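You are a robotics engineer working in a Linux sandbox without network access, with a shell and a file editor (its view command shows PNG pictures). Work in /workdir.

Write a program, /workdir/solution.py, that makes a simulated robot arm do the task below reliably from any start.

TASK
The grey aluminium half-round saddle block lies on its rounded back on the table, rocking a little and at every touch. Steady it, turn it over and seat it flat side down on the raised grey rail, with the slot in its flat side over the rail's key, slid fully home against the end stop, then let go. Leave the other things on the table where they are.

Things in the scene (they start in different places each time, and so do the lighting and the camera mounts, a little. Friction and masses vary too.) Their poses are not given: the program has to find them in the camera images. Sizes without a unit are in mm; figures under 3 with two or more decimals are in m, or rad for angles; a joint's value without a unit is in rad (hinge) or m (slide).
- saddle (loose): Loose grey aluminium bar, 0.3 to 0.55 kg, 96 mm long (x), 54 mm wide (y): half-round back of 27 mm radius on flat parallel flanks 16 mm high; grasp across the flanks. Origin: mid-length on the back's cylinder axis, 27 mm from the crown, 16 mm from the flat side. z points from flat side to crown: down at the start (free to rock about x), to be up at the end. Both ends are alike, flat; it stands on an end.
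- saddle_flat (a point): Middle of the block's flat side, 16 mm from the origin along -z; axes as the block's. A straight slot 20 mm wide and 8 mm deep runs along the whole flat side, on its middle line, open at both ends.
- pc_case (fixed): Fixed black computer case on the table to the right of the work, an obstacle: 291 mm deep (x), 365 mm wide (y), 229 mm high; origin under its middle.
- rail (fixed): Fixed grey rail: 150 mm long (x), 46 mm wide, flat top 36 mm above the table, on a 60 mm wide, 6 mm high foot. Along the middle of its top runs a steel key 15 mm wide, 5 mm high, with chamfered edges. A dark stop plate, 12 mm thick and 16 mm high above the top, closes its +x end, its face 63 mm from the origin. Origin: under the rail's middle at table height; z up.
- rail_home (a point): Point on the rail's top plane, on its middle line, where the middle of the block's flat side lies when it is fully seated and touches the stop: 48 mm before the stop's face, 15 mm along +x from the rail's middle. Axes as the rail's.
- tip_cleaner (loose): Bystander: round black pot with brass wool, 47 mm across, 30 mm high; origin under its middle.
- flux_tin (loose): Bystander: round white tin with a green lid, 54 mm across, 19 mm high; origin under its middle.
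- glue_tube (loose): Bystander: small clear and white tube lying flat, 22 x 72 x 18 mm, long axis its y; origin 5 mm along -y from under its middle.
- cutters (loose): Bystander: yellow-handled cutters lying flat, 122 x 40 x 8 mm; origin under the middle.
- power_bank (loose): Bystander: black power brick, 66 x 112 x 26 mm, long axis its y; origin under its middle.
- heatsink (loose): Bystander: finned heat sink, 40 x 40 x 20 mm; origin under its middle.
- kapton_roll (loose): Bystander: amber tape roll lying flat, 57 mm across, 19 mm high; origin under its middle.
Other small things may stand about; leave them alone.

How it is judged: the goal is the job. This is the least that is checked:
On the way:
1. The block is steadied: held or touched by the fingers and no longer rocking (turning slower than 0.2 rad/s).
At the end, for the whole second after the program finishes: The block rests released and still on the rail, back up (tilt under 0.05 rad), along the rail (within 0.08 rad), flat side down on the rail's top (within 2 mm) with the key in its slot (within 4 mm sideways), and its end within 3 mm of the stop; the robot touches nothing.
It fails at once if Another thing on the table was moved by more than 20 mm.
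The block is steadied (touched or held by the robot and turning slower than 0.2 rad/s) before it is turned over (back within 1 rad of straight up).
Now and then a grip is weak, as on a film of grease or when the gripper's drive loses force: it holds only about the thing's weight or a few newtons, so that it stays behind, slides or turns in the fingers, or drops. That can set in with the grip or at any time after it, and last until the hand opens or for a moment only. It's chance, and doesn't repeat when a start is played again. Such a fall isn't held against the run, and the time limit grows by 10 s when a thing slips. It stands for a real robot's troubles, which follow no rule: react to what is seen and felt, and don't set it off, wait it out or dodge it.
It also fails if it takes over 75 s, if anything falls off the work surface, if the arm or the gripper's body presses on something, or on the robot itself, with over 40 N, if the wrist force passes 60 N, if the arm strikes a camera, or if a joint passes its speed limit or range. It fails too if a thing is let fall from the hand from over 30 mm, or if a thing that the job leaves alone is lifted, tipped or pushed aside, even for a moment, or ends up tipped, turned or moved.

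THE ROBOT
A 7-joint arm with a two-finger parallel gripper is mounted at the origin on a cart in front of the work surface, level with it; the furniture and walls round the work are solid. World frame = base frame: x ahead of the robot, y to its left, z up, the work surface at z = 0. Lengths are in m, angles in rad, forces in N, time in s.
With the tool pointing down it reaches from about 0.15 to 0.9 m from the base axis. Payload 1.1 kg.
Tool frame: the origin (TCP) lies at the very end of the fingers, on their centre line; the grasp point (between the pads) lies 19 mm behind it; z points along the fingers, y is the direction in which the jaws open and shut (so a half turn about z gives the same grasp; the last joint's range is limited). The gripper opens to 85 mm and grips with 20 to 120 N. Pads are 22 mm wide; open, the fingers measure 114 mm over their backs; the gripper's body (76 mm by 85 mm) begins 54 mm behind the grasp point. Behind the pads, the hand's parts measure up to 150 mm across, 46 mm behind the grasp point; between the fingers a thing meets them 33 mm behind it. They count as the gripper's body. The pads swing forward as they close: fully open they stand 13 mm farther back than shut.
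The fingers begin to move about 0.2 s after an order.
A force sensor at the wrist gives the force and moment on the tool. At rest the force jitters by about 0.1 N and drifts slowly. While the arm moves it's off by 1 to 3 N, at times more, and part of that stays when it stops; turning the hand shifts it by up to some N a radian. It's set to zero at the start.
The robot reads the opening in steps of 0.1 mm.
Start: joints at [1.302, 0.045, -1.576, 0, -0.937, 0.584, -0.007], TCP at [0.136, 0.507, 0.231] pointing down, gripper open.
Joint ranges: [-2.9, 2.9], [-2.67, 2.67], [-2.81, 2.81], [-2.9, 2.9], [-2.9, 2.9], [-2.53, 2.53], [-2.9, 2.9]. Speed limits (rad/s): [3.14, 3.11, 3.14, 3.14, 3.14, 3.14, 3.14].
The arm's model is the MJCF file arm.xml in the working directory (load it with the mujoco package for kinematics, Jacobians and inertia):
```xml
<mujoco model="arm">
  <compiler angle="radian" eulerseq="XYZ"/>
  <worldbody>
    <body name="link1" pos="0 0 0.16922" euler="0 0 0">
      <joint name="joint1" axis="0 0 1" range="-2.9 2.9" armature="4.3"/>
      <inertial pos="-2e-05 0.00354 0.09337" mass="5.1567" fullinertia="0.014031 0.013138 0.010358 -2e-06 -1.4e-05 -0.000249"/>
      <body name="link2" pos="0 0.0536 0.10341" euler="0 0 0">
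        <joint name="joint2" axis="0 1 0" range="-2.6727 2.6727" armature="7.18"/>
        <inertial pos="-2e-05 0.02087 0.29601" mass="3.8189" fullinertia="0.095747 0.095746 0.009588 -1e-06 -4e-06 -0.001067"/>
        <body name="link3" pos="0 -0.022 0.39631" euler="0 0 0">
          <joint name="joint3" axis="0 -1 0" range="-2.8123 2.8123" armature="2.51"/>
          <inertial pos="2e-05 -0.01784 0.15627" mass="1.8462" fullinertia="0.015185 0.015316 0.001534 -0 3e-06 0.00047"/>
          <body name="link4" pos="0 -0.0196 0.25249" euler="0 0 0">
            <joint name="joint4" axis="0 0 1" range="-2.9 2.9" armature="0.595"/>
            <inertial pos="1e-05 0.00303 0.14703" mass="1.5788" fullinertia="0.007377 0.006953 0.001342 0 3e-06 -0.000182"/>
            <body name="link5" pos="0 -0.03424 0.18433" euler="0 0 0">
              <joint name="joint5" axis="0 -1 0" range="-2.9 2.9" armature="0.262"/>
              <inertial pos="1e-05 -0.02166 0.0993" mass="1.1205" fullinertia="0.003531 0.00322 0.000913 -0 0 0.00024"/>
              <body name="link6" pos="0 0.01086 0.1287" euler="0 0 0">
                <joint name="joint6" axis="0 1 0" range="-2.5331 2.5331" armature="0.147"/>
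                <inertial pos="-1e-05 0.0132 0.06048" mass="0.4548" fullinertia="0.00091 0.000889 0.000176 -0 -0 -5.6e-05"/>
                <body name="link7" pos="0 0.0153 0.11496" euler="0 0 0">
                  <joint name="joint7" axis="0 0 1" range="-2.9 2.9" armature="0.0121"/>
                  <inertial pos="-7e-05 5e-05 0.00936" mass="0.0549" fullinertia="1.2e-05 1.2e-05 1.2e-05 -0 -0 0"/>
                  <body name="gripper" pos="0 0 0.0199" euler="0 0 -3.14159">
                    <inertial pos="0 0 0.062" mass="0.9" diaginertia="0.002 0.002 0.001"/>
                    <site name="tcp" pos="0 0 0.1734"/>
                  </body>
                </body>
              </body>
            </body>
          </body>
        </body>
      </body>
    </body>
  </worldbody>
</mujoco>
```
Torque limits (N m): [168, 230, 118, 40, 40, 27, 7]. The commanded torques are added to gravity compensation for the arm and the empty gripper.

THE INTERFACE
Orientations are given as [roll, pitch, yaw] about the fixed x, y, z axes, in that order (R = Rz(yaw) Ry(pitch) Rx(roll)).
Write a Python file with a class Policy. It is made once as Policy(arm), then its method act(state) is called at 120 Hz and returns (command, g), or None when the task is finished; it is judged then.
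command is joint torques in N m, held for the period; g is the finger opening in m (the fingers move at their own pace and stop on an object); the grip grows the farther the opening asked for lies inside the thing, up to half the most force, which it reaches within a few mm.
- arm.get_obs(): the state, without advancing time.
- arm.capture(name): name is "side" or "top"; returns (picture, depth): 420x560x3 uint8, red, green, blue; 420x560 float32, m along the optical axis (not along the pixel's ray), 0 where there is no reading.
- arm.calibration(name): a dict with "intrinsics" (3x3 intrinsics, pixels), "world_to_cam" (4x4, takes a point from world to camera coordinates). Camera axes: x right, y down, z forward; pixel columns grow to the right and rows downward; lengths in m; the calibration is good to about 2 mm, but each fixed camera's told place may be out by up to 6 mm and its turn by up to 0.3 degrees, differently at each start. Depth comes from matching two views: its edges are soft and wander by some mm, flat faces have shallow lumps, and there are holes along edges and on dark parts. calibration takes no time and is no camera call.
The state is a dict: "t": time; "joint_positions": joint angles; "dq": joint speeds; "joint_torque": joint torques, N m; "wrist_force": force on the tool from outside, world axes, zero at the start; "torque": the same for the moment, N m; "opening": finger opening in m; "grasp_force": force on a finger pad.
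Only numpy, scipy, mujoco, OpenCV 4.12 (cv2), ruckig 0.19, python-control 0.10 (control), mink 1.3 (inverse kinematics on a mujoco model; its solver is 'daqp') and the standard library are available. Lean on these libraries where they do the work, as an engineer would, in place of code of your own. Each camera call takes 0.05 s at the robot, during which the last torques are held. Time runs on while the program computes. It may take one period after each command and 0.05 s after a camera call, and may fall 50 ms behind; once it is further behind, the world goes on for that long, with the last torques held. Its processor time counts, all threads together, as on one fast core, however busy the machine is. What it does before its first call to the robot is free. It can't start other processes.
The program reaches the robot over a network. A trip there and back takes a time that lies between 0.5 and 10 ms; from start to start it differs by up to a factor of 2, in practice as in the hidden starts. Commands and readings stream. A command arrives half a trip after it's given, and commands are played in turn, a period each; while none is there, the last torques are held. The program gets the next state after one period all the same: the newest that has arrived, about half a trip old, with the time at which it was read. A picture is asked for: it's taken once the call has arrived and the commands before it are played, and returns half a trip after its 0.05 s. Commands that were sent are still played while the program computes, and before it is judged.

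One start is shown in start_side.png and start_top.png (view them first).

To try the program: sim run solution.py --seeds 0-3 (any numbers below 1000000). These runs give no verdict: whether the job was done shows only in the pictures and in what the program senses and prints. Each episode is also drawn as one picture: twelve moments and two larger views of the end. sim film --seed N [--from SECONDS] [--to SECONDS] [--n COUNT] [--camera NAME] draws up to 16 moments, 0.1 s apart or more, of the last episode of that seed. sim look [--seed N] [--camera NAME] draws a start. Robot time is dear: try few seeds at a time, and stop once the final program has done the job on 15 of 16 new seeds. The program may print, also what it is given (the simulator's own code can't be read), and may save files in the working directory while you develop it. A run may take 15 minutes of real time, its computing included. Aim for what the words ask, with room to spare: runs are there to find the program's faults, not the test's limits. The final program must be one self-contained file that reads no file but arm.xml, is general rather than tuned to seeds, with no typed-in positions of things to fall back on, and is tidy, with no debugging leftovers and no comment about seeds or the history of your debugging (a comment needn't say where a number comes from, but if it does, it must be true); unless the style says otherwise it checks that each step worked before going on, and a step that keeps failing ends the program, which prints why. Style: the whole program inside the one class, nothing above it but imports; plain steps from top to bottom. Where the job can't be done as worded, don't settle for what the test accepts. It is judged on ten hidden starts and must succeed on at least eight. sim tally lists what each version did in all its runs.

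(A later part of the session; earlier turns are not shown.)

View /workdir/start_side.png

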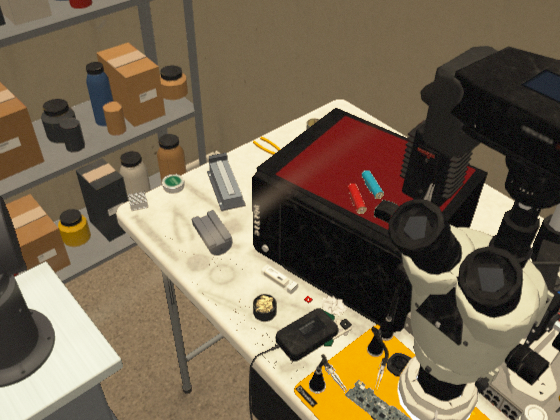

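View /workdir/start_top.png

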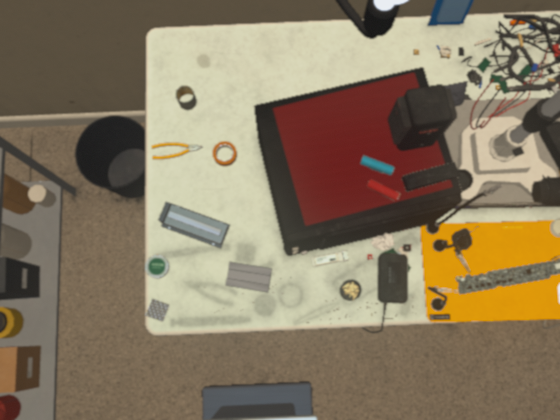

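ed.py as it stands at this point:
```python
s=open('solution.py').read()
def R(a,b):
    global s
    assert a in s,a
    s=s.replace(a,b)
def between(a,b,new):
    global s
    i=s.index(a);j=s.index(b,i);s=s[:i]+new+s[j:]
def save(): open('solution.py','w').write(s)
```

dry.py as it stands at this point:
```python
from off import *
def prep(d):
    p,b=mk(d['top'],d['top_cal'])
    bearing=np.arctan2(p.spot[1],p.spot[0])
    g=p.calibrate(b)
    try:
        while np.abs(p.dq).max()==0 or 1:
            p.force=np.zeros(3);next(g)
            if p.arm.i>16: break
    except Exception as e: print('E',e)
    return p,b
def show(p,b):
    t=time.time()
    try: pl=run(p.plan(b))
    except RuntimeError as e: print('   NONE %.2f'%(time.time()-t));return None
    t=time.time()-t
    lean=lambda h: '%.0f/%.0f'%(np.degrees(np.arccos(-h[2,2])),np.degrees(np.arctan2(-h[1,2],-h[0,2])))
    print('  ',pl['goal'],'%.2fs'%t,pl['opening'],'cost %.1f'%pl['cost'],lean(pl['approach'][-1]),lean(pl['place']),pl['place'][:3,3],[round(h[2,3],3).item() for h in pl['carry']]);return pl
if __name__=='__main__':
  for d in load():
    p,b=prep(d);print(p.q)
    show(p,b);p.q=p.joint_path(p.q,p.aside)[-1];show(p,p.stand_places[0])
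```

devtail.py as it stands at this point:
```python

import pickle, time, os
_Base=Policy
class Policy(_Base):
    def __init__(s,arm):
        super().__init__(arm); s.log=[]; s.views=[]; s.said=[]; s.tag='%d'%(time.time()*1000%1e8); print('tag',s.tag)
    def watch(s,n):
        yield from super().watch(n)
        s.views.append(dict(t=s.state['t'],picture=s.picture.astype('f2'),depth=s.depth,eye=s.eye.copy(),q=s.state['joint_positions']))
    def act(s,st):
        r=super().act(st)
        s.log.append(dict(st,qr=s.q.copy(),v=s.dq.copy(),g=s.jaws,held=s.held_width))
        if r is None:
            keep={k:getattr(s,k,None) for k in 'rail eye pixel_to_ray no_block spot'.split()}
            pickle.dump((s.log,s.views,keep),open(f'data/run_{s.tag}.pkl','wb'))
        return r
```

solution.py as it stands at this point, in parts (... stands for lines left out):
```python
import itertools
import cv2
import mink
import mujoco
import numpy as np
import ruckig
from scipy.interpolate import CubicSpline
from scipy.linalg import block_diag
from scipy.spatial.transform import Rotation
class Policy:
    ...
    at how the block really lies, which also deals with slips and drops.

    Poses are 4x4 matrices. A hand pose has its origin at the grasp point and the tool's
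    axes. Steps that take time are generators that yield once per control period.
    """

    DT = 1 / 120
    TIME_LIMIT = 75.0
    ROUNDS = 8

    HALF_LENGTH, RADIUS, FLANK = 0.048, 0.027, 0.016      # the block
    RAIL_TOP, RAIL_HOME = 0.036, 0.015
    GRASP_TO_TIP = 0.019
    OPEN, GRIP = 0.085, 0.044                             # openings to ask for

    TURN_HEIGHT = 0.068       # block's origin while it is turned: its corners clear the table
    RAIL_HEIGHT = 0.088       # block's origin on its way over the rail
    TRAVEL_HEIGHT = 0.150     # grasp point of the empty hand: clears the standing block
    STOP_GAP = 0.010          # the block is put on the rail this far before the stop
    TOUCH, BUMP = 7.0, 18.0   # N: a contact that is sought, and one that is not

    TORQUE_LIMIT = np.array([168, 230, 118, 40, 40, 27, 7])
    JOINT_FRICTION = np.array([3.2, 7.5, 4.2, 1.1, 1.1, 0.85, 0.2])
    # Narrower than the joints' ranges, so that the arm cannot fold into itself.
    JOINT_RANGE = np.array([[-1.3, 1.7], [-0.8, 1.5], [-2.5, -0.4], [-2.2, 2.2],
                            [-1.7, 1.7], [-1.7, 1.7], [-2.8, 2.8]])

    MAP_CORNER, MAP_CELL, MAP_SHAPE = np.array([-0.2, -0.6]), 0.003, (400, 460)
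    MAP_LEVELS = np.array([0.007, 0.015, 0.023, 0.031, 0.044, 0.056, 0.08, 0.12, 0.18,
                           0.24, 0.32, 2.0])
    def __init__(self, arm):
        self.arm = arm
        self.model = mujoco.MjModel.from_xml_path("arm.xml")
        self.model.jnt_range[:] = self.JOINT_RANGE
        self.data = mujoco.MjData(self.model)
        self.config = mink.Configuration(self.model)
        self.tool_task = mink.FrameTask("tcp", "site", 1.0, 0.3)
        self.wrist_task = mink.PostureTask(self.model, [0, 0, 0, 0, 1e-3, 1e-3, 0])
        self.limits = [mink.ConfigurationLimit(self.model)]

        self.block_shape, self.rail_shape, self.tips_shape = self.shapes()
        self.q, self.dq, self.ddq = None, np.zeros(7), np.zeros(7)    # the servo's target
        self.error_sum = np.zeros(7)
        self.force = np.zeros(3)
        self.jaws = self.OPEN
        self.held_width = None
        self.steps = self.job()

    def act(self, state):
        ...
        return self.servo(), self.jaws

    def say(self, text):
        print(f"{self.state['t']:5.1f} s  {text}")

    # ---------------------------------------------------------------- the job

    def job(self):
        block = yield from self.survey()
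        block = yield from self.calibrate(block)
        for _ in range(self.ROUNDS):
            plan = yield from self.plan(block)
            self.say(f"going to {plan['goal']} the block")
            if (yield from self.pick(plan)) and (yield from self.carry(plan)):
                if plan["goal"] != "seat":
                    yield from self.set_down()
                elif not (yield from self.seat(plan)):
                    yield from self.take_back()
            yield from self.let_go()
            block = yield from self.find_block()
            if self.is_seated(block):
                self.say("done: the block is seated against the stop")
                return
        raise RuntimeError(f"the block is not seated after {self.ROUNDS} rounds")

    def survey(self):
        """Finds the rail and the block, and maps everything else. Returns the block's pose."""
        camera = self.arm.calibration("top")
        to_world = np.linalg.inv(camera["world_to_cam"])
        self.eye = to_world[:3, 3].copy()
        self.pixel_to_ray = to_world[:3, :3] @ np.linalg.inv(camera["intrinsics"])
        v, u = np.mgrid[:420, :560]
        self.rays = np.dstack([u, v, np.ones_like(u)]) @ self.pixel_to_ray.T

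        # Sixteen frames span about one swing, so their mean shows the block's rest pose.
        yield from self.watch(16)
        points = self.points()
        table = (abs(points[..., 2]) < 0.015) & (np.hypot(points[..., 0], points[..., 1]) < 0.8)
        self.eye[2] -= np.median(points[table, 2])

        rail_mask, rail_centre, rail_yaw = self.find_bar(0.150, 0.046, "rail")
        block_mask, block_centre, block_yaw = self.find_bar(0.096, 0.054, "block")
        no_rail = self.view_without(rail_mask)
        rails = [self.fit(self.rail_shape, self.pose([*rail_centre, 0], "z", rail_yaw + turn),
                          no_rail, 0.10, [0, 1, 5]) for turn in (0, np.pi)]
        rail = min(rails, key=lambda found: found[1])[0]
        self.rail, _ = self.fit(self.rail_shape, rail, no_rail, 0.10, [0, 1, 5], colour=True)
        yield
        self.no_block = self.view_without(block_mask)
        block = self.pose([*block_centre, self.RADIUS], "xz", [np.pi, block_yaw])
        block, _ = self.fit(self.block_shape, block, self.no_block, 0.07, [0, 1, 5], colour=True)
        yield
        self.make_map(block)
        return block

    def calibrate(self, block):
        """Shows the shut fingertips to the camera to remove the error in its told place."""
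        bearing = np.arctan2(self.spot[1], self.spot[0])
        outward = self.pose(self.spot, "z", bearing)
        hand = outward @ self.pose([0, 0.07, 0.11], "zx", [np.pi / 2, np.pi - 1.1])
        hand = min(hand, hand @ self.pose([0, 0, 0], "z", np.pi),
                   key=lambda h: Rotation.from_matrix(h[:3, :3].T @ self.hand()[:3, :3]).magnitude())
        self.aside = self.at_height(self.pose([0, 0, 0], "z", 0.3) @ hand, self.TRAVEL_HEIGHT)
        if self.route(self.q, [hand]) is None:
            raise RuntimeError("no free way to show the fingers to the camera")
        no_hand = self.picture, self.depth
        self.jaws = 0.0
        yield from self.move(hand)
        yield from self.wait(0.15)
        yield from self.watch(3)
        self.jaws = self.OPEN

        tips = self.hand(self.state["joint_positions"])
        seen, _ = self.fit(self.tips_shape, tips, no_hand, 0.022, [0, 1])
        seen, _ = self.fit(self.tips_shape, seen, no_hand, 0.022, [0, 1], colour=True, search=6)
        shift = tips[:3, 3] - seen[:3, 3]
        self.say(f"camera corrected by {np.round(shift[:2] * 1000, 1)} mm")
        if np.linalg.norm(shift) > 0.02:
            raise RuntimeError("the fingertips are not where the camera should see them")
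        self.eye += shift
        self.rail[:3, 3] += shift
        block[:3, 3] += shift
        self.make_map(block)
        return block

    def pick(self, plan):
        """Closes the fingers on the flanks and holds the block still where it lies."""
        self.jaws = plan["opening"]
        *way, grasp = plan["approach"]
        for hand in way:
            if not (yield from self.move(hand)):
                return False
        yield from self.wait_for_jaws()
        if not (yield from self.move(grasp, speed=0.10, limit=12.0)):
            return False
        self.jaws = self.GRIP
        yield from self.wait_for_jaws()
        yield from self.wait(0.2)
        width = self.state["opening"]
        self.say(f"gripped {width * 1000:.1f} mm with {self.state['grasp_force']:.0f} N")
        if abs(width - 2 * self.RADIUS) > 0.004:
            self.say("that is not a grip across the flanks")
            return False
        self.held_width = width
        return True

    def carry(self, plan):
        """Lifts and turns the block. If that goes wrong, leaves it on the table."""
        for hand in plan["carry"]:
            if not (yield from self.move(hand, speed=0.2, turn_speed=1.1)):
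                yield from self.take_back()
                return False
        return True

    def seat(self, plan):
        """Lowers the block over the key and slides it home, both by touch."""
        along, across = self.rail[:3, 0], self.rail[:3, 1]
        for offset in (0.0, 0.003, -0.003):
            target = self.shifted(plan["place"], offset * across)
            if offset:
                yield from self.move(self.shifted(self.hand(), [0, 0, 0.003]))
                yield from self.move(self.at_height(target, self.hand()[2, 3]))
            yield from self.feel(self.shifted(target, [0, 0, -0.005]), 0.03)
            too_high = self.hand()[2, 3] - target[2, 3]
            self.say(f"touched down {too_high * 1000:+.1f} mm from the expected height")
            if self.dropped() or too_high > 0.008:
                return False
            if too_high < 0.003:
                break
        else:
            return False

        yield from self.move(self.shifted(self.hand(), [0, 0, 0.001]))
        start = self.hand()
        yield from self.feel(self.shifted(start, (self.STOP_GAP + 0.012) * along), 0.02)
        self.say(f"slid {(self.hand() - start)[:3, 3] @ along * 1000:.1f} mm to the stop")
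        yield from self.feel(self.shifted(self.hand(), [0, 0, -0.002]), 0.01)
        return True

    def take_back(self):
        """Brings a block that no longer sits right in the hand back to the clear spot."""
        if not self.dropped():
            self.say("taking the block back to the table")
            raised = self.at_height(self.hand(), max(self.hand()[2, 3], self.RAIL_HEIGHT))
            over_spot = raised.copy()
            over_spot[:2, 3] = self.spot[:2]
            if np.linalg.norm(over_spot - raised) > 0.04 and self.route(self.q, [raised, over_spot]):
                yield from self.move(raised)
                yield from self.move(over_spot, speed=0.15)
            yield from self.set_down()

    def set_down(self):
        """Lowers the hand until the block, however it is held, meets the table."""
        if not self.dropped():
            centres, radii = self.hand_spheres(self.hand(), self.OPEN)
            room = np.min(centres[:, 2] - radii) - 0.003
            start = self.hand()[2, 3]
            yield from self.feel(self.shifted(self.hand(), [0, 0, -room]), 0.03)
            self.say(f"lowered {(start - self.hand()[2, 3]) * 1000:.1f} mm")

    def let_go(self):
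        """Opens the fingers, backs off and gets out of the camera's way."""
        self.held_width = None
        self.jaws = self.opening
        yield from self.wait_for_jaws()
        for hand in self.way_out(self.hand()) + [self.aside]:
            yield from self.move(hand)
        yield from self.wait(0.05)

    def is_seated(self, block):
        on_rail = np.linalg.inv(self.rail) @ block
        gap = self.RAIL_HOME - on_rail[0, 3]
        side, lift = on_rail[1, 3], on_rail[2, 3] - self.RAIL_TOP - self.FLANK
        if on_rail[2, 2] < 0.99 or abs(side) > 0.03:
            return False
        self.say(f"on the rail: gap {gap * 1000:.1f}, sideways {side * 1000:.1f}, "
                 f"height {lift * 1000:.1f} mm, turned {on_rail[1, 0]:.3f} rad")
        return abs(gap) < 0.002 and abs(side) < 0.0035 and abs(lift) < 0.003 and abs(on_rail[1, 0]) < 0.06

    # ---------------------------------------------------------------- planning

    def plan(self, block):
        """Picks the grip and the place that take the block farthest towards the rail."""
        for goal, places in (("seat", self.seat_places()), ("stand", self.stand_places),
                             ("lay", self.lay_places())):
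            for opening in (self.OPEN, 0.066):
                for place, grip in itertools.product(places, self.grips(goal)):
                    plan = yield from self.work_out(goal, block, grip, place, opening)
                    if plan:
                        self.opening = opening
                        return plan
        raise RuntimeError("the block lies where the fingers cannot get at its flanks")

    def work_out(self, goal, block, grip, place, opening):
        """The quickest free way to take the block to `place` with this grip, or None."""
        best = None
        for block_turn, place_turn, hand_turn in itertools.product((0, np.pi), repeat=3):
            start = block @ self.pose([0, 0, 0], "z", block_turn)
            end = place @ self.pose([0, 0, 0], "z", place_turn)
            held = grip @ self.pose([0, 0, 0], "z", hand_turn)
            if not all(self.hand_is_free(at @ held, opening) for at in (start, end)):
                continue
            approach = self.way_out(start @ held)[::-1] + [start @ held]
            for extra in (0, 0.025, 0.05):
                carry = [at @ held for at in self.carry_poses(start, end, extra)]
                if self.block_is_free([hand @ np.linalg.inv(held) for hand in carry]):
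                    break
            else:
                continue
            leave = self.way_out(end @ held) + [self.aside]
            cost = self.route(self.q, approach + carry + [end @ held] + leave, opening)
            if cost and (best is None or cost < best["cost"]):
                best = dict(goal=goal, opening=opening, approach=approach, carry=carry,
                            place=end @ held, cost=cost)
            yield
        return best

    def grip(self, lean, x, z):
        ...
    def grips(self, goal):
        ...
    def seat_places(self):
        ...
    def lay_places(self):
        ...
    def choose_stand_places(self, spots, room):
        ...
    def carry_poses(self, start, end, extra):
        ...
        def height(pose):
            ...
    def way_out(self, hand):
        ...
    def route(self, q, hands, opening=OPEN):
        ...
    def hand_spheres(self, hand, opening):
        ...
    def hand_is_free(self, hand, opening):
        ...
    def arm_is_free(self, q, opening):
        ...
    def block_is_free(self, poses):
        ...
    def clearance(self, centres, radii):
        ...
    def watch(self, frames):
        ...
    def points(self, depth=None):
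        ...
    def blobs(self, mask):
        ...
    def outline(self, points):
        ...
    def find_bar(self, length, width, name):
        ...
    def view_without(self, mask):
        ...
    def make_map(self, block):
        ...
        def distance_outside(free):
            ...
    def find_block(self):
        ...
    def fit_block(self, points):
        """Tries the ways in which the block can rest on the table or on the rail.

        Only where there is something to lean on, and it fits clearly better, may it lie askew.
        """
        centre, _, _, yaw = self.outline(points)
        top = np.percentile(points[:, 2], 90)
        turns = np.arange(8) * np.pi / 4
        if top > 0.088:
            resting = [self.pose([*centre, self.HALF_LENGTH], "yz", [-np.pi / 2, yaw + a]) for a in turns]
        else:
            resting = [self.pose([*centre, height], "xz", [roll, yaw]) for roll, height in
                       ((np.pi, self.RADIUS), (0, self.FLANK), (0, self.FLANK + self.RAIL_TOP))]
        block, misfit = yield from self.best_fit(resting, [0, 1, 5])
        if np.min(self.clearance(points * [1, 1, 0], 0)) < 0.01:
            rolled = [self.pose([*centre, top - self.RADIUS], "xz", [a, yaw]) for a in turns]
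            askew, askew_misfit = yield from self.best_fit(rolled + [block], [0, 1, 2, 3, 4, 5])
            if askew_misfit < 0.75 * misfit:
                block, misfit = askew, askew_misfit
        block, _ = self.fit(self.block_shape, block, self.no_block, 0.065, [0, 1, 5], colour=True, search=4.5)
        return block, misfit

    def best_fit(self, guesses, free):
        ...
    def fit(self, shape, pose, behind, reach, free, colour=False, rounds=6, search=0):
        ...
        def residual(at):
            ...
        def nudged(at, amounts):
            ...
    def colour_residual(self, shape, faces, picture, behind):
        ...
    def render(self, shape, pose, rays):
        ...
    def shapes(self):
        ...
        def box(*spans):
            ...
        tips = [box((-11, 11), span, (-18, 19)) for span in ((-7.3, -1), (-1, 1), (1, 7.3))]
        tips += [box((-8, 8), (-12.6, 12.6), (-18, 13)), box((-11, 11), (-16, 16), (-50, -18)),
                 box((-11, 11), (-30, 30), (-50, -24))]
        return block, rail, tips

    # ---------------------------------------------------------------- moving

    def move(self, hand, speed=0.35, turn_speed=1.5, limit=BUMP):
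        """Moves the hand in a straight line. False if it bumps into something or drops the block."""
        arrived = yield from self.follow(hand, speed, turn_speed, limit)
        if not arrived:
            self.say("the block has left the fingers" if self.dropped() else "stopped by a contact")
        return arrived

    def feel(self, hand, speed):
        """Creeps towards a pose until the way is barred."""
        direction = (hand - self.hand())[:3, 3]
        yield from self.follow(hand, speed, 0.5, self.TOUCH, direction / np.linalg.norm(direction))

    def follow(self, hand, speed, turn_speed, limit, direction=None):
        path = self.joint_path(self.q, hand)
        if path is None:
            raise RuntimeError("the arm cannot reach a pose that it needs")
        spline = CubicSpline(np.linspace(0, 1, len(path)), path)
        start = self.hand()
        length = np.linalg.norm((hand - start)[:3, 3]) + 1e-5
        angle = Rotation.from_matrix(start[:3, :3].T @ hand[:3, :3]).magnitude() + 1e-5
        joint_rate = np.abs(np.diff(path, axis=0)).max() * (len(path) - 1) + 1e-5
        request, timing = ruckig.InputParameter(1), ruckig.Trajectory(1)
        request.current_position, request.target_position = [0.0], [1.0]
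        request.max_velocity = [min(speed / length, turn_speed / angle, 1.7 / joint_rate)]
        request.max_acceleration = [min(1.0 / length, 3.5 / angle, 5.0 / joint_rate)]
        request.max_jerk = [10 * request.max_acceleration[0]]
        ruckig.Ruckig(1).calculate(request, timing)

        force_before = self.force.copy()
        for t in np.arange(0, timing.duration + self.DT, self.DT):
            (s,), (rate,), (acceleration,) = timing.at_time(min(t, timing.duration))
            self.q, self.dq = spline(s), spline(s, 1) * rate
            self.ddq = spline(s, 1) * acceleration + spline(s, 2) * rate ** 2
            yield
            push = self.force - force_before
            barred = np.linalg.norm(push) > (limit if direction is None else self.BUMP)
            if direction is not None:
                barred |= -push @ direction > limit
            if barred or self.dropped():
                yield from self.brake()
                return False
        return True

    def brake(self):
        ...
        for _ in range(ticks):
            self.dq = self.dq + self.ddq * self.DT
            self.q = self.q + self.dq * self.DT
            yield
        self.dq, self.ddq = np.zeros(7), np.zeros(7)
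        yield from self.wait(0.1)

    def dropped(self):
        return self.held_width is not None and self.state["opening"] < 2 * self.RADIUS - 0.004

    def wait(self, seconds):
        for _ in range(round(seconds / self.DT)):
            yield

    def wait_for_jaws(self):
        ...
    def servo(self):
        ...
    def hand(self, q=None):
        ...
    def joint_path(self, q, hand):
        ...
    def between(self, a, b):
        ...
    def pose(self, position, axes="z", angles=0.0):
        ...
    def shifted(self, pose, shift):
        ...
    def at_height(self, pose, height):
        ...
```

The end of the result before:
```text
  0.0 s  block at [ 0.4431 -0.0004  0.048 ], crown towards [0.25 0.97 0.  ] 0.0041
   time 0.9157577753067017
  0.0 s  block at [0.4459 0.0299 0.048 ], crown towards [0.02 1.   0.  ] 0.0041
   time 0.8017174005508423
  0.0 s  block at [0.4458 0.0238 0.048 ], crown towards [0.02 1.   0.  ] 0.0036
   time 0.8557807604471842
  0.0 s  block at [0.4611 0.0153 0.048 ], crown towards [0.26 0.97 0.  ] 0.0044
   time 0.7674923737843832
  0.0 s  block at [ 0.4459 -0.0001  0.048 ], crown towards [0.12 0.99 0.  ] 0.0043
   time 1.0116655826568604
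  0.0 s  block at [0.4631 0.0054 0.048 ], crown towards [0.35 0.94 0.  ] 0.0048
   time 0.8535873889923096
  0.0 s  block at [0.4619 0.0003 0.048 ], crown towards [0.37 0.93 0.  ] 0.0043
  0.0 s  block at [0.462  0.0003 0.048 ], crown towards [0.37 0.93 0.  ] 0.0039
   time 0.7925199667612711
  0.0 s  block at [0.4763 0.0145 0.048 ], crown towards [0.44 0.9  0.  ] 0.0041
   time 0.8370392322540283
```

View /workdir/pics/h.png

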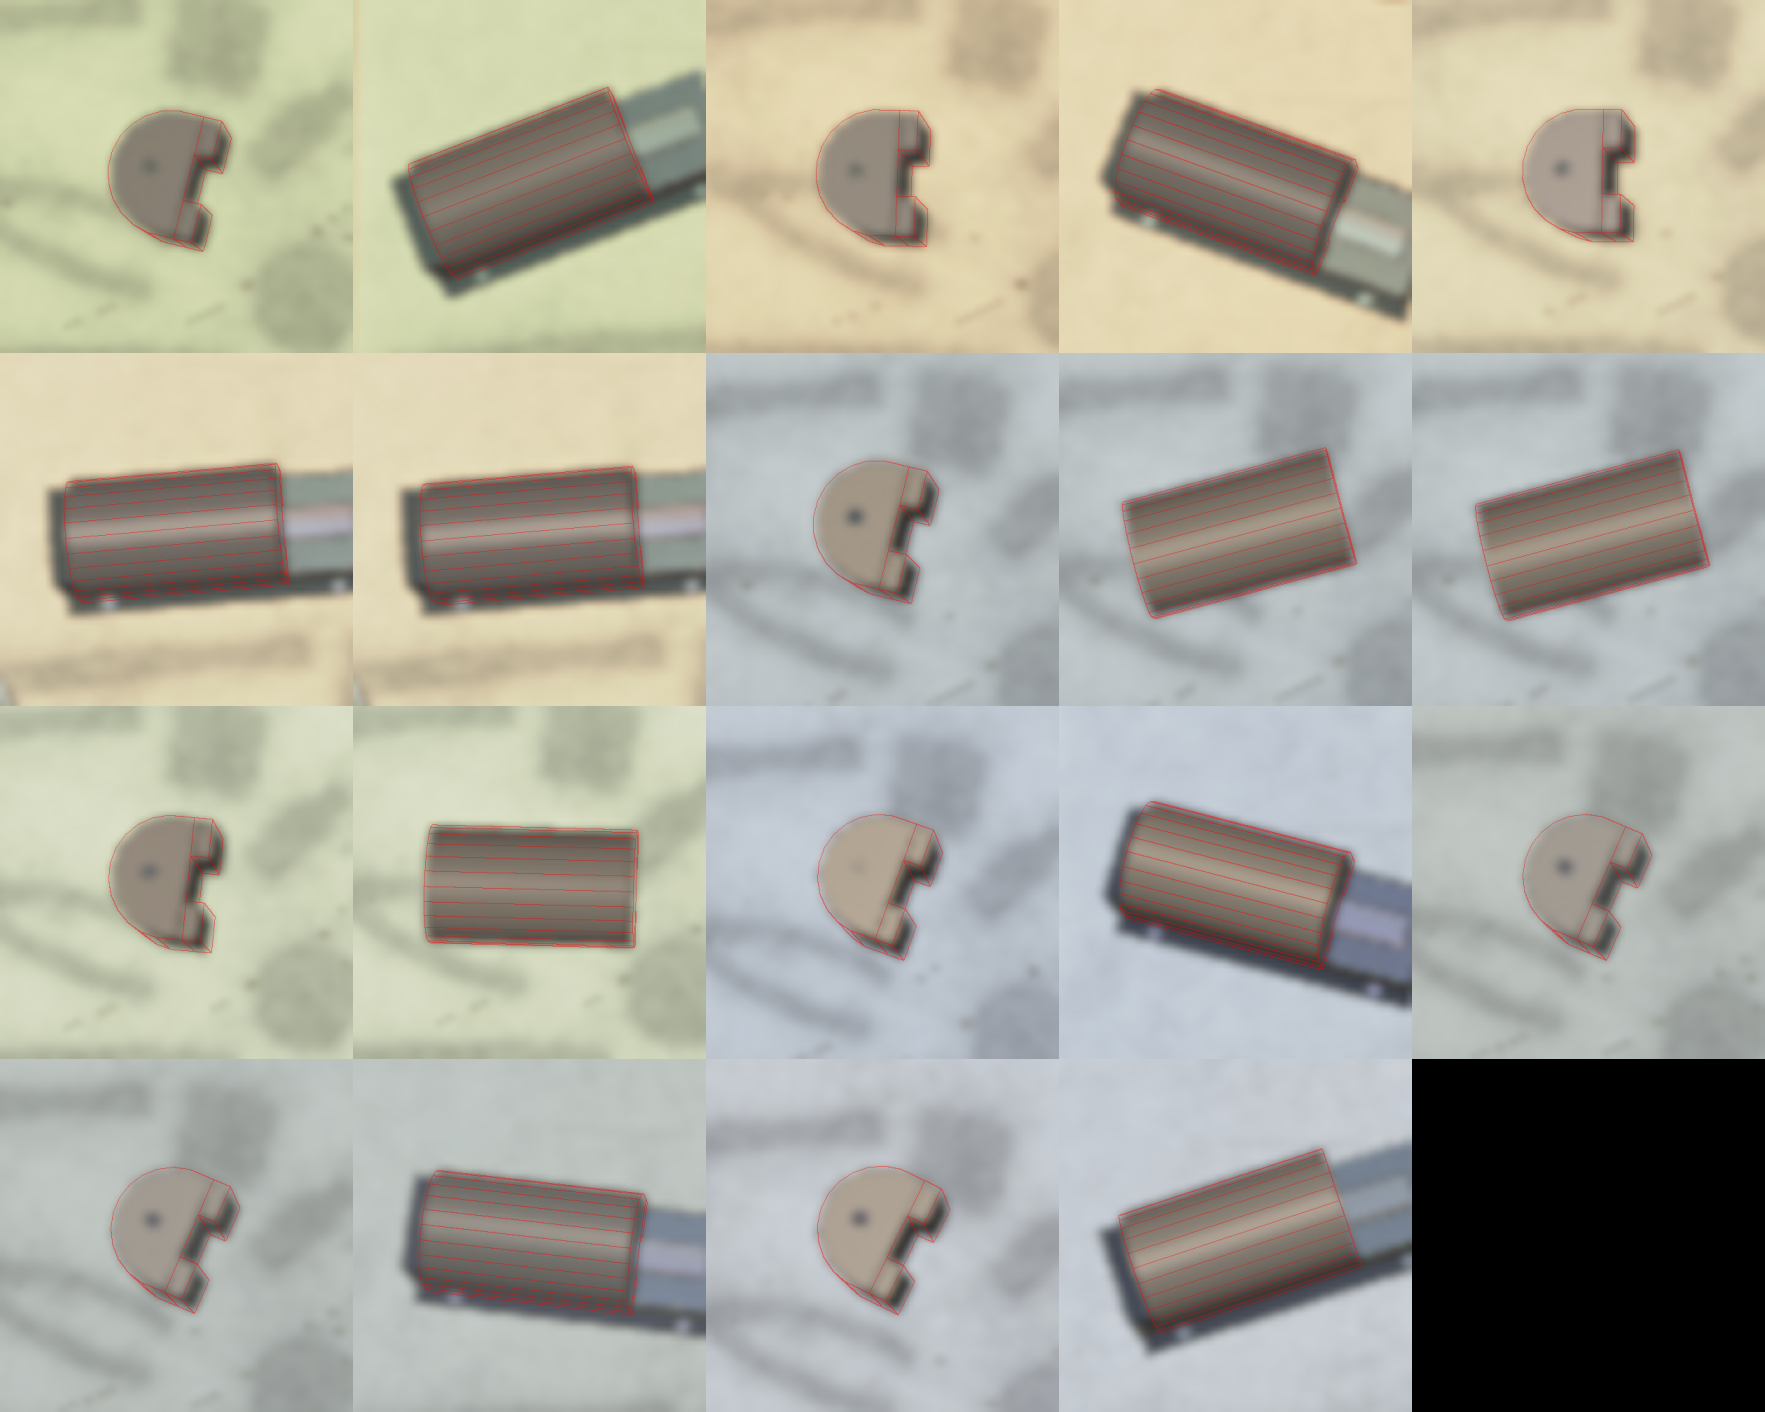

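```bash
cd /workdir; python - <<'E'
from ed import *
R("    TIME_LIMIT = 75.0\n    ROUNDS = 8\n","    ROUNDS = 6\n")
R("    OPEN, GRIP = 0.085, 0.044                             # openings to ask for\n","    OPEN, NARROW = 0.085, 0.066                           # openings to come down with\n    LOOSE, LIGHT, FIRM = 0.059, 0.0533, 0.044             # openings to ask for round the block\n")
R("(self.OPEN, 0.066)","(self.OPEN, self.NARROW)")
R("STOP_GAP = 0.010 ","STOP_GAP = 0.020 ")
R("        self.held_width = None\n        self.steps","        self.gripping = False\n        self.steps")
between("    def job(self)","    def survey",'''    def job(self):
        block = yield from self.survey()
        block = yield from self.calibrate(block)
        for _ in range(self.ROUNDS):
            plan = yield from self.plan(block)
            self.say(f"going to {plan['goal']} the block")
            went_well = (yield from self.pick(plan)) and (yield from self.carry(plan))
            if went_well and plan["goal"] == "seat":
                went_well = (yield from self.lower_onto_rail(plan)) and (yield from self.slide_home())
            elif went_well:
                yield from self.set_down()
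            if not went_well:
                yield from self.take_back()
            yield from self.let_go(plan)
            block = yield from self.find_block()
            if self.is_seated(block):
                self.say("done: the block is seated against the stop")
                return
        raise RuntimeError(f"the block is not seated after {self.ROUNDS} rounds")

''')
between("        outward = self.pose(self.spot","        no_hand =",'''        hand = self.pose(self.spot, "z", bearing) @ self.pose([0, 0.07, 0.11], "zx", [np.pi / 2, np.pi - 1.1])
        self.aside = self.at_height(self.pose([0, 0, 0], "z", 0.3) @ hand, self.TRAVEL_HEIGHT)
''')
R('''        self.jaws = 0.0
        yield from self.move(hand)
''','''        self.jaws = 0.0
        yield from self.go_to(hand)
''')
between("    def pick(self","    def is_seated",'''    def pick(self, plan):
        """Brings the open fingers round the flanks and grips them, which stops the rocking."""
        self.jaws = plan["opening"]
        *way, grasp = plan["approach"]
        for hand in way:
            if not (yield from self.move(hand)):
                return False
        yield from self.wait_for_jaws()
        return (yield from self.move(grasp, speed=0.10, limit=12.0)) and (yield from self.squeeze())

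    def squeeze(self):
        """Grips lightly, then firmly while rising a little: the pads swing forward as they close."""
        self.jaws = self.LIGHT
        yield from self.wait_for_jaws()
        self.jaws = self.FIRM
        yield from self.wait(0.1)
        yield from self.move(self.shifted(self.hand(), [0, 0, 0.001]), limit=40.0)
        yield from self.wait(0.25)
        width, force = self.state["opening"], self.state["grasp_force"]
        self.say(f"gripped {width * 1000:.1f} mm with {force:.0f} N")
        self.gripping = abs(width - 2 * self.RADIUS) < 0.004 and force > self.WEAK
        if not self.gripping:
            self.say("that is not a firm grip across the flanks")
        return self.gripping

    def carry(self, plan):
        """Lifts the block, turns it and brings it over its place."""
        for hand in plan["carry"]:
            if self.state["grasp_force"] < self.WEAK:
                self.say("the grip has gone weak")
                return False
            if not (yield from self.move(hand, speed=0.2, turn_speed=1.1)):
                return False
        return True

    def lower_onto_rail(self, plan):
        """Lowers the block until it touches; the height tells whether the key is in the slot."""
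        for offset in (0, 0.0035, -0.0035, 0):
            target = self.shifted(plan["place"], offset * self.rail[:3, 1])
            if np.linalg.norm((target - self.hand())[:2, 3]) > 0.002:
                yield from self.move(self.shifted(self.hand(), [0, 0, 0.003]))
                yield from self.move(self.at_height(target, self.hand()[2, 3]))
            yield from self.feel(self.shifted(target, [0, 0, -0.005]), 0.03)
            too_high = self.hand()[2, 3] - target[2, 3]
            self.say(f"touched down {too_high * 1000:+.1f} mm from the expected height")
            if self.slipped_out() or too_high > 0.012:
                return False
            if too_high < 0.0025:
                return True
            if too_high > 0.008:
                break

        # It is not the key that is in the way, so the block has shifted in the fingers.
        self.say("letting the block settle on the rail")
        self.jaws, self.gripping = self.LOOSE, False
        yield from self.wait(0.6)
        return (yield from self.move(target)) and (yield from self.squeeze())

    def slide_home(self):
        """Slides the block just clear of the rail's top until the stop bars the way."""
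        along = self.rail[:3, 0]
        yield from self.move(self.shifted(self.hand(), [0, 0, 0.001]))
        start = self.hand()
        yield from self.feel(self.shifted(start, 2 * self.STOP_GAP * along), 0.025)
        self.say(f"slid {(self.hand() - start)[:3, 3] @ along * 1000:.1f} mm")
        yield from self.feel(self.shifted(self.hand(), [0, 0, -0.003]), 0.012)
        return True

    def take_back(self):
        """After a mishap, puts the block down on the clear spot if it is still in the fingers."""
        was_lifted, self.gripping = self.gripping, False
        if not was_lifted or self.state["opening"] < self.FIRM + 0.001:
            return
        self.say("taking the block back to the table")
        raised = self.at_height(self.hand(), max(self.hand()[2, 3] + 0.015, self.RAIL_HEIGHT))
        over_spot = raised.copy()
        over_spot[:2, 3] = self.spot[:2]
        if np.linalg.norm(over_spot - raised) > 0.07 and self.route(self.q, [raised, over_spot]):
            if (yield from self.move(raised)):
                yield from self.move(over_spot, speed=0.2)
        yield from self.set_down()

    def set_down(self):
        """Lowers the hand until the block, however it is held, meets the table."""
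        centres, radii = self.hand_spheres(self.hand(), self.OPEN)
        room = np.min(centres[:, 2] - radii) - 0.002
        start = self.hand()[2, 3]
        yield from self.feel(self.shifted(self.hand(), [0, 0, -room]), 0.03)
        self.say(f"lowered {(start - self.hand()[2, 3]) * 1000:.1f} mm")

    def let_go(self, plan):
        """Opens the fingers, backs off and gets out of the camera's way."""
        self.jaws, self.gripping = plan["opening"], False
        yield from self.wait_for_jaws()
        for hand in self.way_out(self.hand()):
            if not (yield from self.move(hand)):
                yield from self.go_to(self.at_height(self.hand(), self.TRAVEL_HEIGHT))
                break
        yield from self.go_to(self.aside)

''')
R('''                went_well = (yield from self.lower_onto_rail(plan)) and (yield from self.slide_home())
            elif went_well:
                yield from self.set_down()
            if not went_well:
                yield from self.take_back()
''','''                went_well = yield from self.lower_onto_rail(plan)
            if not went_well:
                yield from self.take_back()
            elif plan["goal"] == "seat":
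                yield from self.slide_home()
            else:
                yield from self.set_down()
''')
R('''[0, 0, -0.003]), 0.012)
        return True
''','''[0, 0, -0.003]), 0.012)
''')
R("    TOUCH, BUMP = 7.0, 18.0   # N: a contact that is sought, and one that is not\n","    TOUCH, BUMP = 7.0, 18.0   # N: a contact that is sought, and one that is not\n    WEAK = 30.0               # N on a pad: about half of a sound grip\n")
R("abs(gap) < 0.002 and","abs(gap) < 0.0022 and")
R("                        self.opening = opening\n","")
R("self.way_out(end @ held) + [self.aside]","self.way_out(end @ held)")
R('''        if top > 0.088:
            resting = [self.pose([*centre, self.HALF_LENGTH], "yz", [-np.pi / 2, yaw + a]) for a in turns]
        else:
            resting = [self.pose([*centre, height], "xz", [roll, yaw]) for roll, height in
                       ((np.pi, self.RADIUS), (0, self.FLANK), (0, self.FLANK + self.RAIL_TOP))]
''','''        resting = [self.pose([*centre, height], "xz", [roll, yaw]) for roll, height in
                   ((np.pi, self.RADIUS), (0, self.FLANK), (0, self.FLANK + self.RAIL_TOP))]
        if top > 0.08:
            resting += [self.pose([*centre, self.HALF_LENGTH], "yz", [-np.pi / 2, yaw + a]) for a in turns]
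''')
R('''    def move(self, hand''','''    def go_to(self, hand):
        """Moves the empty hand to a pose, with the jaws whichever way round is nearer."""
        ways = [(self.route(self.q, [way]), way) for way in (hand, hand @ self.pose([0, 0, 0], "z", np.pi))]
        ways = sorted((way for way in ways if way[0]), key=lambda way: way[0])
        if not ways or not (yield from self.move(ways[0][1])):
            raise RuntimeError("the hand's way is blocked")

    def move(self, hand''')
R('"the block has left the fingers" if self.dropped()','"the block has slipped" if self.slipped_out()')
R('''            push = self.force - force_before
            barred = np.linalg.norm(push) > (limit if direction is None else self.BUMP)
            if direction is not None:
                barred |= -push @ direction > limit
            if barred or self.dropped():''','''            bumped = np.linalg.norm(self.force) > max(limit, np.linalg.norm(force_before) + 5)
            touched = (force_before - self.force) @ direction > self.TOUCH
            if bumped or touched or self.slipped_out():''')
R("self.follow(hand, speed, 0.5, self.TOUCH, direction","self.follow(hand, speed, 0.5, self.BUMP, direction")
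R("limit, direction=None):\n","limit, direction=(0, 0, 0)):\n        \"\"\"Plays a jerk-limited straight move; stops early at a bump, a slip or a touch from ahead.\"\"\"\n")
R('''    def dropped(self):
        return self.held_width is not None and''','''    def slipped_out(self):
        return self.gripping and''')
R("or drops the block.","or loses the block.")
save()
E
sed -i 's/held=s.held_width/held=s.gripping/' devtail.py; cat solution.py devtail.py > dev.py
cat > dry2.py <<'E'
from dry import *
rng=np.random.default_rng(0);D=load()
for k in range(45):
    if k%9==0: p,b=prep(D[k//9]);p.q=p.joint_path(p.q,min([p.aside,p.aside@p.pose([0,0,0],'z',np.pi)],key=lambda h:p.route(p.q,[h]) or 99))[-1]
    xy=p.spot[:2]+rng.uniform(-.05,.05,2);y=rng.uniform(-np.pi,np.pi);kind=k%3
    T=[p.pose([*xy,.027],'xz',[np.pi,y]),p.pose([*xy,.016],'xz',[0,y]),p.pose([*xy,.048],'yz',[-np.pi/2,y])][kind]
    print(['down','flat','stand'][kind],np.round(xy,2),round(np.degrees(y)),end='');show(p,T)
E
python dry2.py
```

```bash
cd /workdir; sim run dev.py --seeds 2-4 | grep -v drawn
```

```text
down [0.48 0.02] -165   stand 0.42s 0.085 cost 3.8 50/15 40/-107 [0.4597 0.0108 0.065 ] [0.074, 0.085]
flat [0.41 0.08] 149   seat 0.44s 0.085 cost 3.4 0/-31 nan/-110 [0.6201 0.0762 0.056 ] [0.072, 0.092]
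stand [0.47 0.07] 16   stand 0.51s 0.085 cost 3.1 0/-146 0/122 [ 0.4459 -0.0045  0.071 ] [0.091, 0.091]
down [0.51 0.08] -179   lay 1.83s 0.085 cost 3.2 0/-26 0/111 [0.4615 0.0465 0.034 ] [0.075, 0.075]
flat [ 0.5 -0. ] 83   seat 0.24s 0.085 cost 1.9 0/83 nan/70 [0.6201 0.0762 0.056 ] [0.072, 0.092]
stand [0.43 0.08] 15   stand 0.26s 0.085 cost 3.0 0/-148 0/122 [ 0.4459 -0.0045  0.071 ] [0.091, 0.091]
down [0.44 0.04] -170   stand 0.11s 0.085 cost 3.9 60/10 30/-96 [ 0.4459 -0.0045  0.067 ] [0.074, 0.087]
flat [0.42 0.06] 53   seat 0.25s 0.085 cost 2.0 0/-127 nan/-110 [0.6201 0.0762 0.056 ] [0.072, 0.092]
stand [0.47 0.03] 179   stand 0.05s 0.085 cost 4.4 30/179 30/-96 [ 0.4459 -0.0045  0.067 ] [0.087, 0.087]
down [0.51 0.05] 54   stand 0.49s 0.085 cost 3.2 38/54 52/-109 [ 0.4445 -0.0042  0.06  ] [0.074, 0.08]
flat [0.48 0.02] -131   seat 0.27s 0.085 cost 2.4 0/-131 0/-69 [0.6037 0.1092 0.056 ] [0.072, 0.092]
stand [0.48 0.03] -68   seat 0.23s 0.085 cost 2.7 75/112 15/-69 [0.6037 0.1092 0.052 ] [0.068, 0.088, 0.088]
down [0.46 0.07] 156   stand 0.43s 0.085 cost 4.3 50/156 40/-109 [ 0.4445 -0.0042  0.065 ] [0.074, 0.085]
flat [0.45 0.04] -64   seat 0.46s 0.085 cost 2.3 0/116 0/111 [0.6037 0.1092 0.056 ] [0.072, 0.092]
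stand [0.47 0.02] -39   seat 0.14s 0.085 cost 3.9 75/141 15/-69 [0.6037 0.1092 0.052 ] [0.068, 0.088, 0.088]
down [0.5 0. ] 44   stand 0.17s 0.085 cost 3.3 50/44 40/-109 [ 0.4445 -0.0042  0.065 ] [0.074, 0.085]
flat [0.42 0.06] 103   seat 0.29s 0.085 cost 2.1 0/-77 0/-69 [0.6037 0.1092 0.056 ] [0.072, 0.092]
stand [0.44 0.07] -159   seat 0.18s 0.085 cost 4.1 68/21 22/111 [0.6037 0.1092 0.052 ] [0.068, 0.088, 0.088]
down [ 0.43 -0.05] -18   lay 1.05s 0.085 cost 3.2 0/136 0/115 [ 0.4465 -0.0135  0.034 ] [0.075, 0.075]
flat [ 0.48 -0.04] -161   NONE 0.06
stand [ 0.44 -0.04] -147   stand 0.34s 0.085 cost 2.8 30/-147 30/-92 [0.4463 0.0105 0.067 ] [0.087, 0.087]
down [ 0.45 -0.03] 62   stand 0.16s 0.085 cost 2.8 60/62 30/-92 [0.4463 0.0105 0.067 ] [0.074, 0.087]
flat [0.42 0.03] -49   seat 0.43s 0.085 cost 2.8 0/131 0/94 [0.5842 0.0538 0.056 ] [0.072, 0.092]
stand [ 0.41 -0.  ] 154   stand 0.11s 0.085 cost 6.0 30/154 30/-92 [0.4463 0.0105 0.067 ] [0.087, 0.087]
down [0.44 0.03] 0   stand 0.12s 0.085 cost 4.0 50/-0 40/-92 [0.4463 0.0105 0.065 ] [0.074, 0.085]
flat [ 0.44 -0.  ] 178   seat 0.29s 0.085 cost 3.1 0/178 0/94 [0.5842 0.0538 0.056 ] [0.072, 0.092]
stand [ 0.49 -0.02] 93   NONE 1.68
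down [0.46 0.02] 103   stand 0.07s 0.085 cost 2.2 60/103 30/-111 [0.4594 0.0109 0.067 ] [0.074, 0.087]
flat [0.45 0.04] 76   seat 0.28s 0.085 cost 1.9 0/-104 0/-78 [0.6018 0.0616 0.056 ] [0.072, 0.092]
stand [ 0.5  -0.02] 82   stand 0.52s 0.085 cost 3.0 30/82 30/-88 [0.4467 0.0555 0.067 ] [0.087, 0.087]
down [0.5  0.06] -175   lay 1.24s 0.085 cost 2.8 0/-148 0/-137 [0.4615 0.0165 0.034 ] [0.075, 0.075]
flat [0.5  0.06] 165   seat 0.42s 0.085 cost 2.8 0/165 0/102 [0.6018 0.0616 0.056 ] [0.072, 0.092]
stand [0.43 0.06] 140   stand 0.11s 0.085 cost 6.4 30/140 30/-111 [0.4594 0.0109 0.067 ] [0.087, 0.087]
down [0.49 0.01] -96   stand 0.08s 0.085 cost 2.3 60/84 30/-111 [0.4594 0.0109 0.067 ] [0.074, 0.087]
flat [0.49 0.06] -84   seat 0.29s 0.085 cost 1.7 0/96 0/102 [0.6018 0.0616 0.056 ] [0.072, 0.092]
stand [0.47 0.01] 155   stand 0.10s 0.085 cost 5.6 30/155 30/-111 [0.4594 0.0109 0.067 ] [0.087, 0.087]
down [0.42 0.08] 41   stand 0.11s 0.085 cost 3.3 60/41 30/-94 [0.4461 0.0105 0.067 ] [0.074, 0.087]
flat [0.41 0.08] -174   seat 0.29s 0.085 cost 3.0 0/6 0/84 [0.596  0.0502 0.056 ] [0.072, 0.092]
stand [0.49 0.06] 154   stand 0.11s 0.085 cost 6.0 30/154 30/-94 [0.4461 0.0105 0.067 ] [0.087, 0.087]
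down [0.42 0.1 ] -156   stand 0.11s 0.085 cost 3.7 60/24 30/-94 [0.4461 0.0105 0.067 ] [0.074, 0.087]
flat [0.45 0.05] 168   seat 0.30s 0.085 cost 3.2 nan/168 0/84 [0.596  0.0502 0.056 ] [0.072, 0.092]
stand [0.47 0.04] -93   seat 0.13s 0.085 cost 2.6 75/87 15/-96 [0.596  0.0502 0.052 ] [0.068, 0.088, 0.088]
down [0.5  0.03] -135   lay 1.39s 0.085 cost 2.2 0/-109 0/-120 [0.4615 0.0615 0.034 ] [0.075, 0.075]
flat [0.44 0.07] 19   seat 0.29s 0.085 cost 2.7 0/-161 0/-96 [0.596  0.0502 0.056 ] [0.072, 0.092]
stand [0.49 0.07] -76   seat 0.13s 0.085 cost 2.3 75/104 15/-96 [0.596  0.0502 0.052 ] [0.068, 0.088, 0.088]
/workdir/dry.py:17: RuntimeWarning: invalid value encountered in arccos
  lean=lambda h: '%.0f/%.0f'%(np.degrees(np.arccos(-h[2,2])),np.degrees(np.arctan2(-h[1,2],-h[0,2])))
```

```text
seed 2: ran (28.65 s, 0.77 s of it while the program computed)
  peaks (forces smoothed over 0.04 s; joint_speed as a share of its limit): {'wrist_N': 7.4, 'joint_speed': 0.54}
  printed:
    tag 16544436
      3.6 s  camera corrected by [-4.8 -3.8] mm
      3.8 s  going to stand the block
      7.0 s  gripped 53.6 mm with 64 N
     10.3 s  lowered 21.5 mm
     13.9 s  block at [0.4469 0.0301 0.048 ], crown towards [0.12 0.99 0.  ] 0.0040
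     14.0 s  going to seat the block
     17.5 s  gripped 52.6 mm with 66 N
     22.2 s  touched down -1.2 mm from the expected height
     23.6 s  slid 25.6 mm
     27.2 s  block at [0.5935 0.0667 0.052 ], crown towards [0. 0. 1.] 0.0026
     27.2 s  on the rail: gap -0.6, sideways 0.0, height 0.0 mm, turned 0.005 rad
     27.2 s  done: the block is seated against the stop
seed 3: ran (28.45 s, 0.68 s of it while the program computed)
  peaks (forces smoothed over 0.04 s; joint_speed as a share of its limit): {'wrist_N': 8.99, 'joint_speed': 0.54}
  printed:
    tag 16544447
      3.7 s  camera corrected by [-0.3  2.5] mm
      3.8 s  going to stand the block
      7.1 s  gripped 53.8 mm with 63 N
     10.4 s  lowered 20.7 mm
     13.9 s  block at [0.4454 0.0294 0.048 ], crown towards [0.09 1.   0.  ] 0.0041
     14.1 s  going to seat the block
     17.4 s  gripped 52.8 mm with 66 N
     22.1 s  touched down -0.9 mm from the expected height
     23.3 s  slid 22.5 mm
     27.0 s  block at [0.5814 0.0769 0.052 ], crown towards [0. 0. 1.] 0.0026
     27.0 s  on the rail: gap -0.5, sideways 1.2, height 0.0 mm, turned 0.003 rad
     27.0 s  done: the block is seated against the stop
seed 4: ran (28.79 s, 0.86 s of it while the program computed)
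  peaks (forces smoothed over 0.04 s; joint_speed as a share of its limit): {'wrist_N': 9.65, 'joint_speed': 0.54}
  printed:
    tag 16544595
      3.7 s  camera corrected by [ 3.  -6.2] mm
      3.9 s  going to stand the block
      7.3 s  gripped 53.3 mm with 65 N
     10.5 s  lowered 19.8 mm
     14.0 s  block at [0.4611 0.0157 0.048 ], crown towards [0.21 0.98 0.  ] 0.0042
     14.2 s  going to seat the block
     17.6 s  gripped 52.6 mm with 66 N
     22.4 s  touched down -0.7 mm from the expected height
     23.7 s  slid 22.7 mm
     27.3 s  block at [0.5999 0.075  0.052 ], crown towards [0. 0. 1.] 0.0022
     27.3 s  on the rail: gap -0.3, sideways 0.7, height 0.0 mm, turned -0.003 rad
     27.3 s  done: the block is seated against the stop
3 run
```

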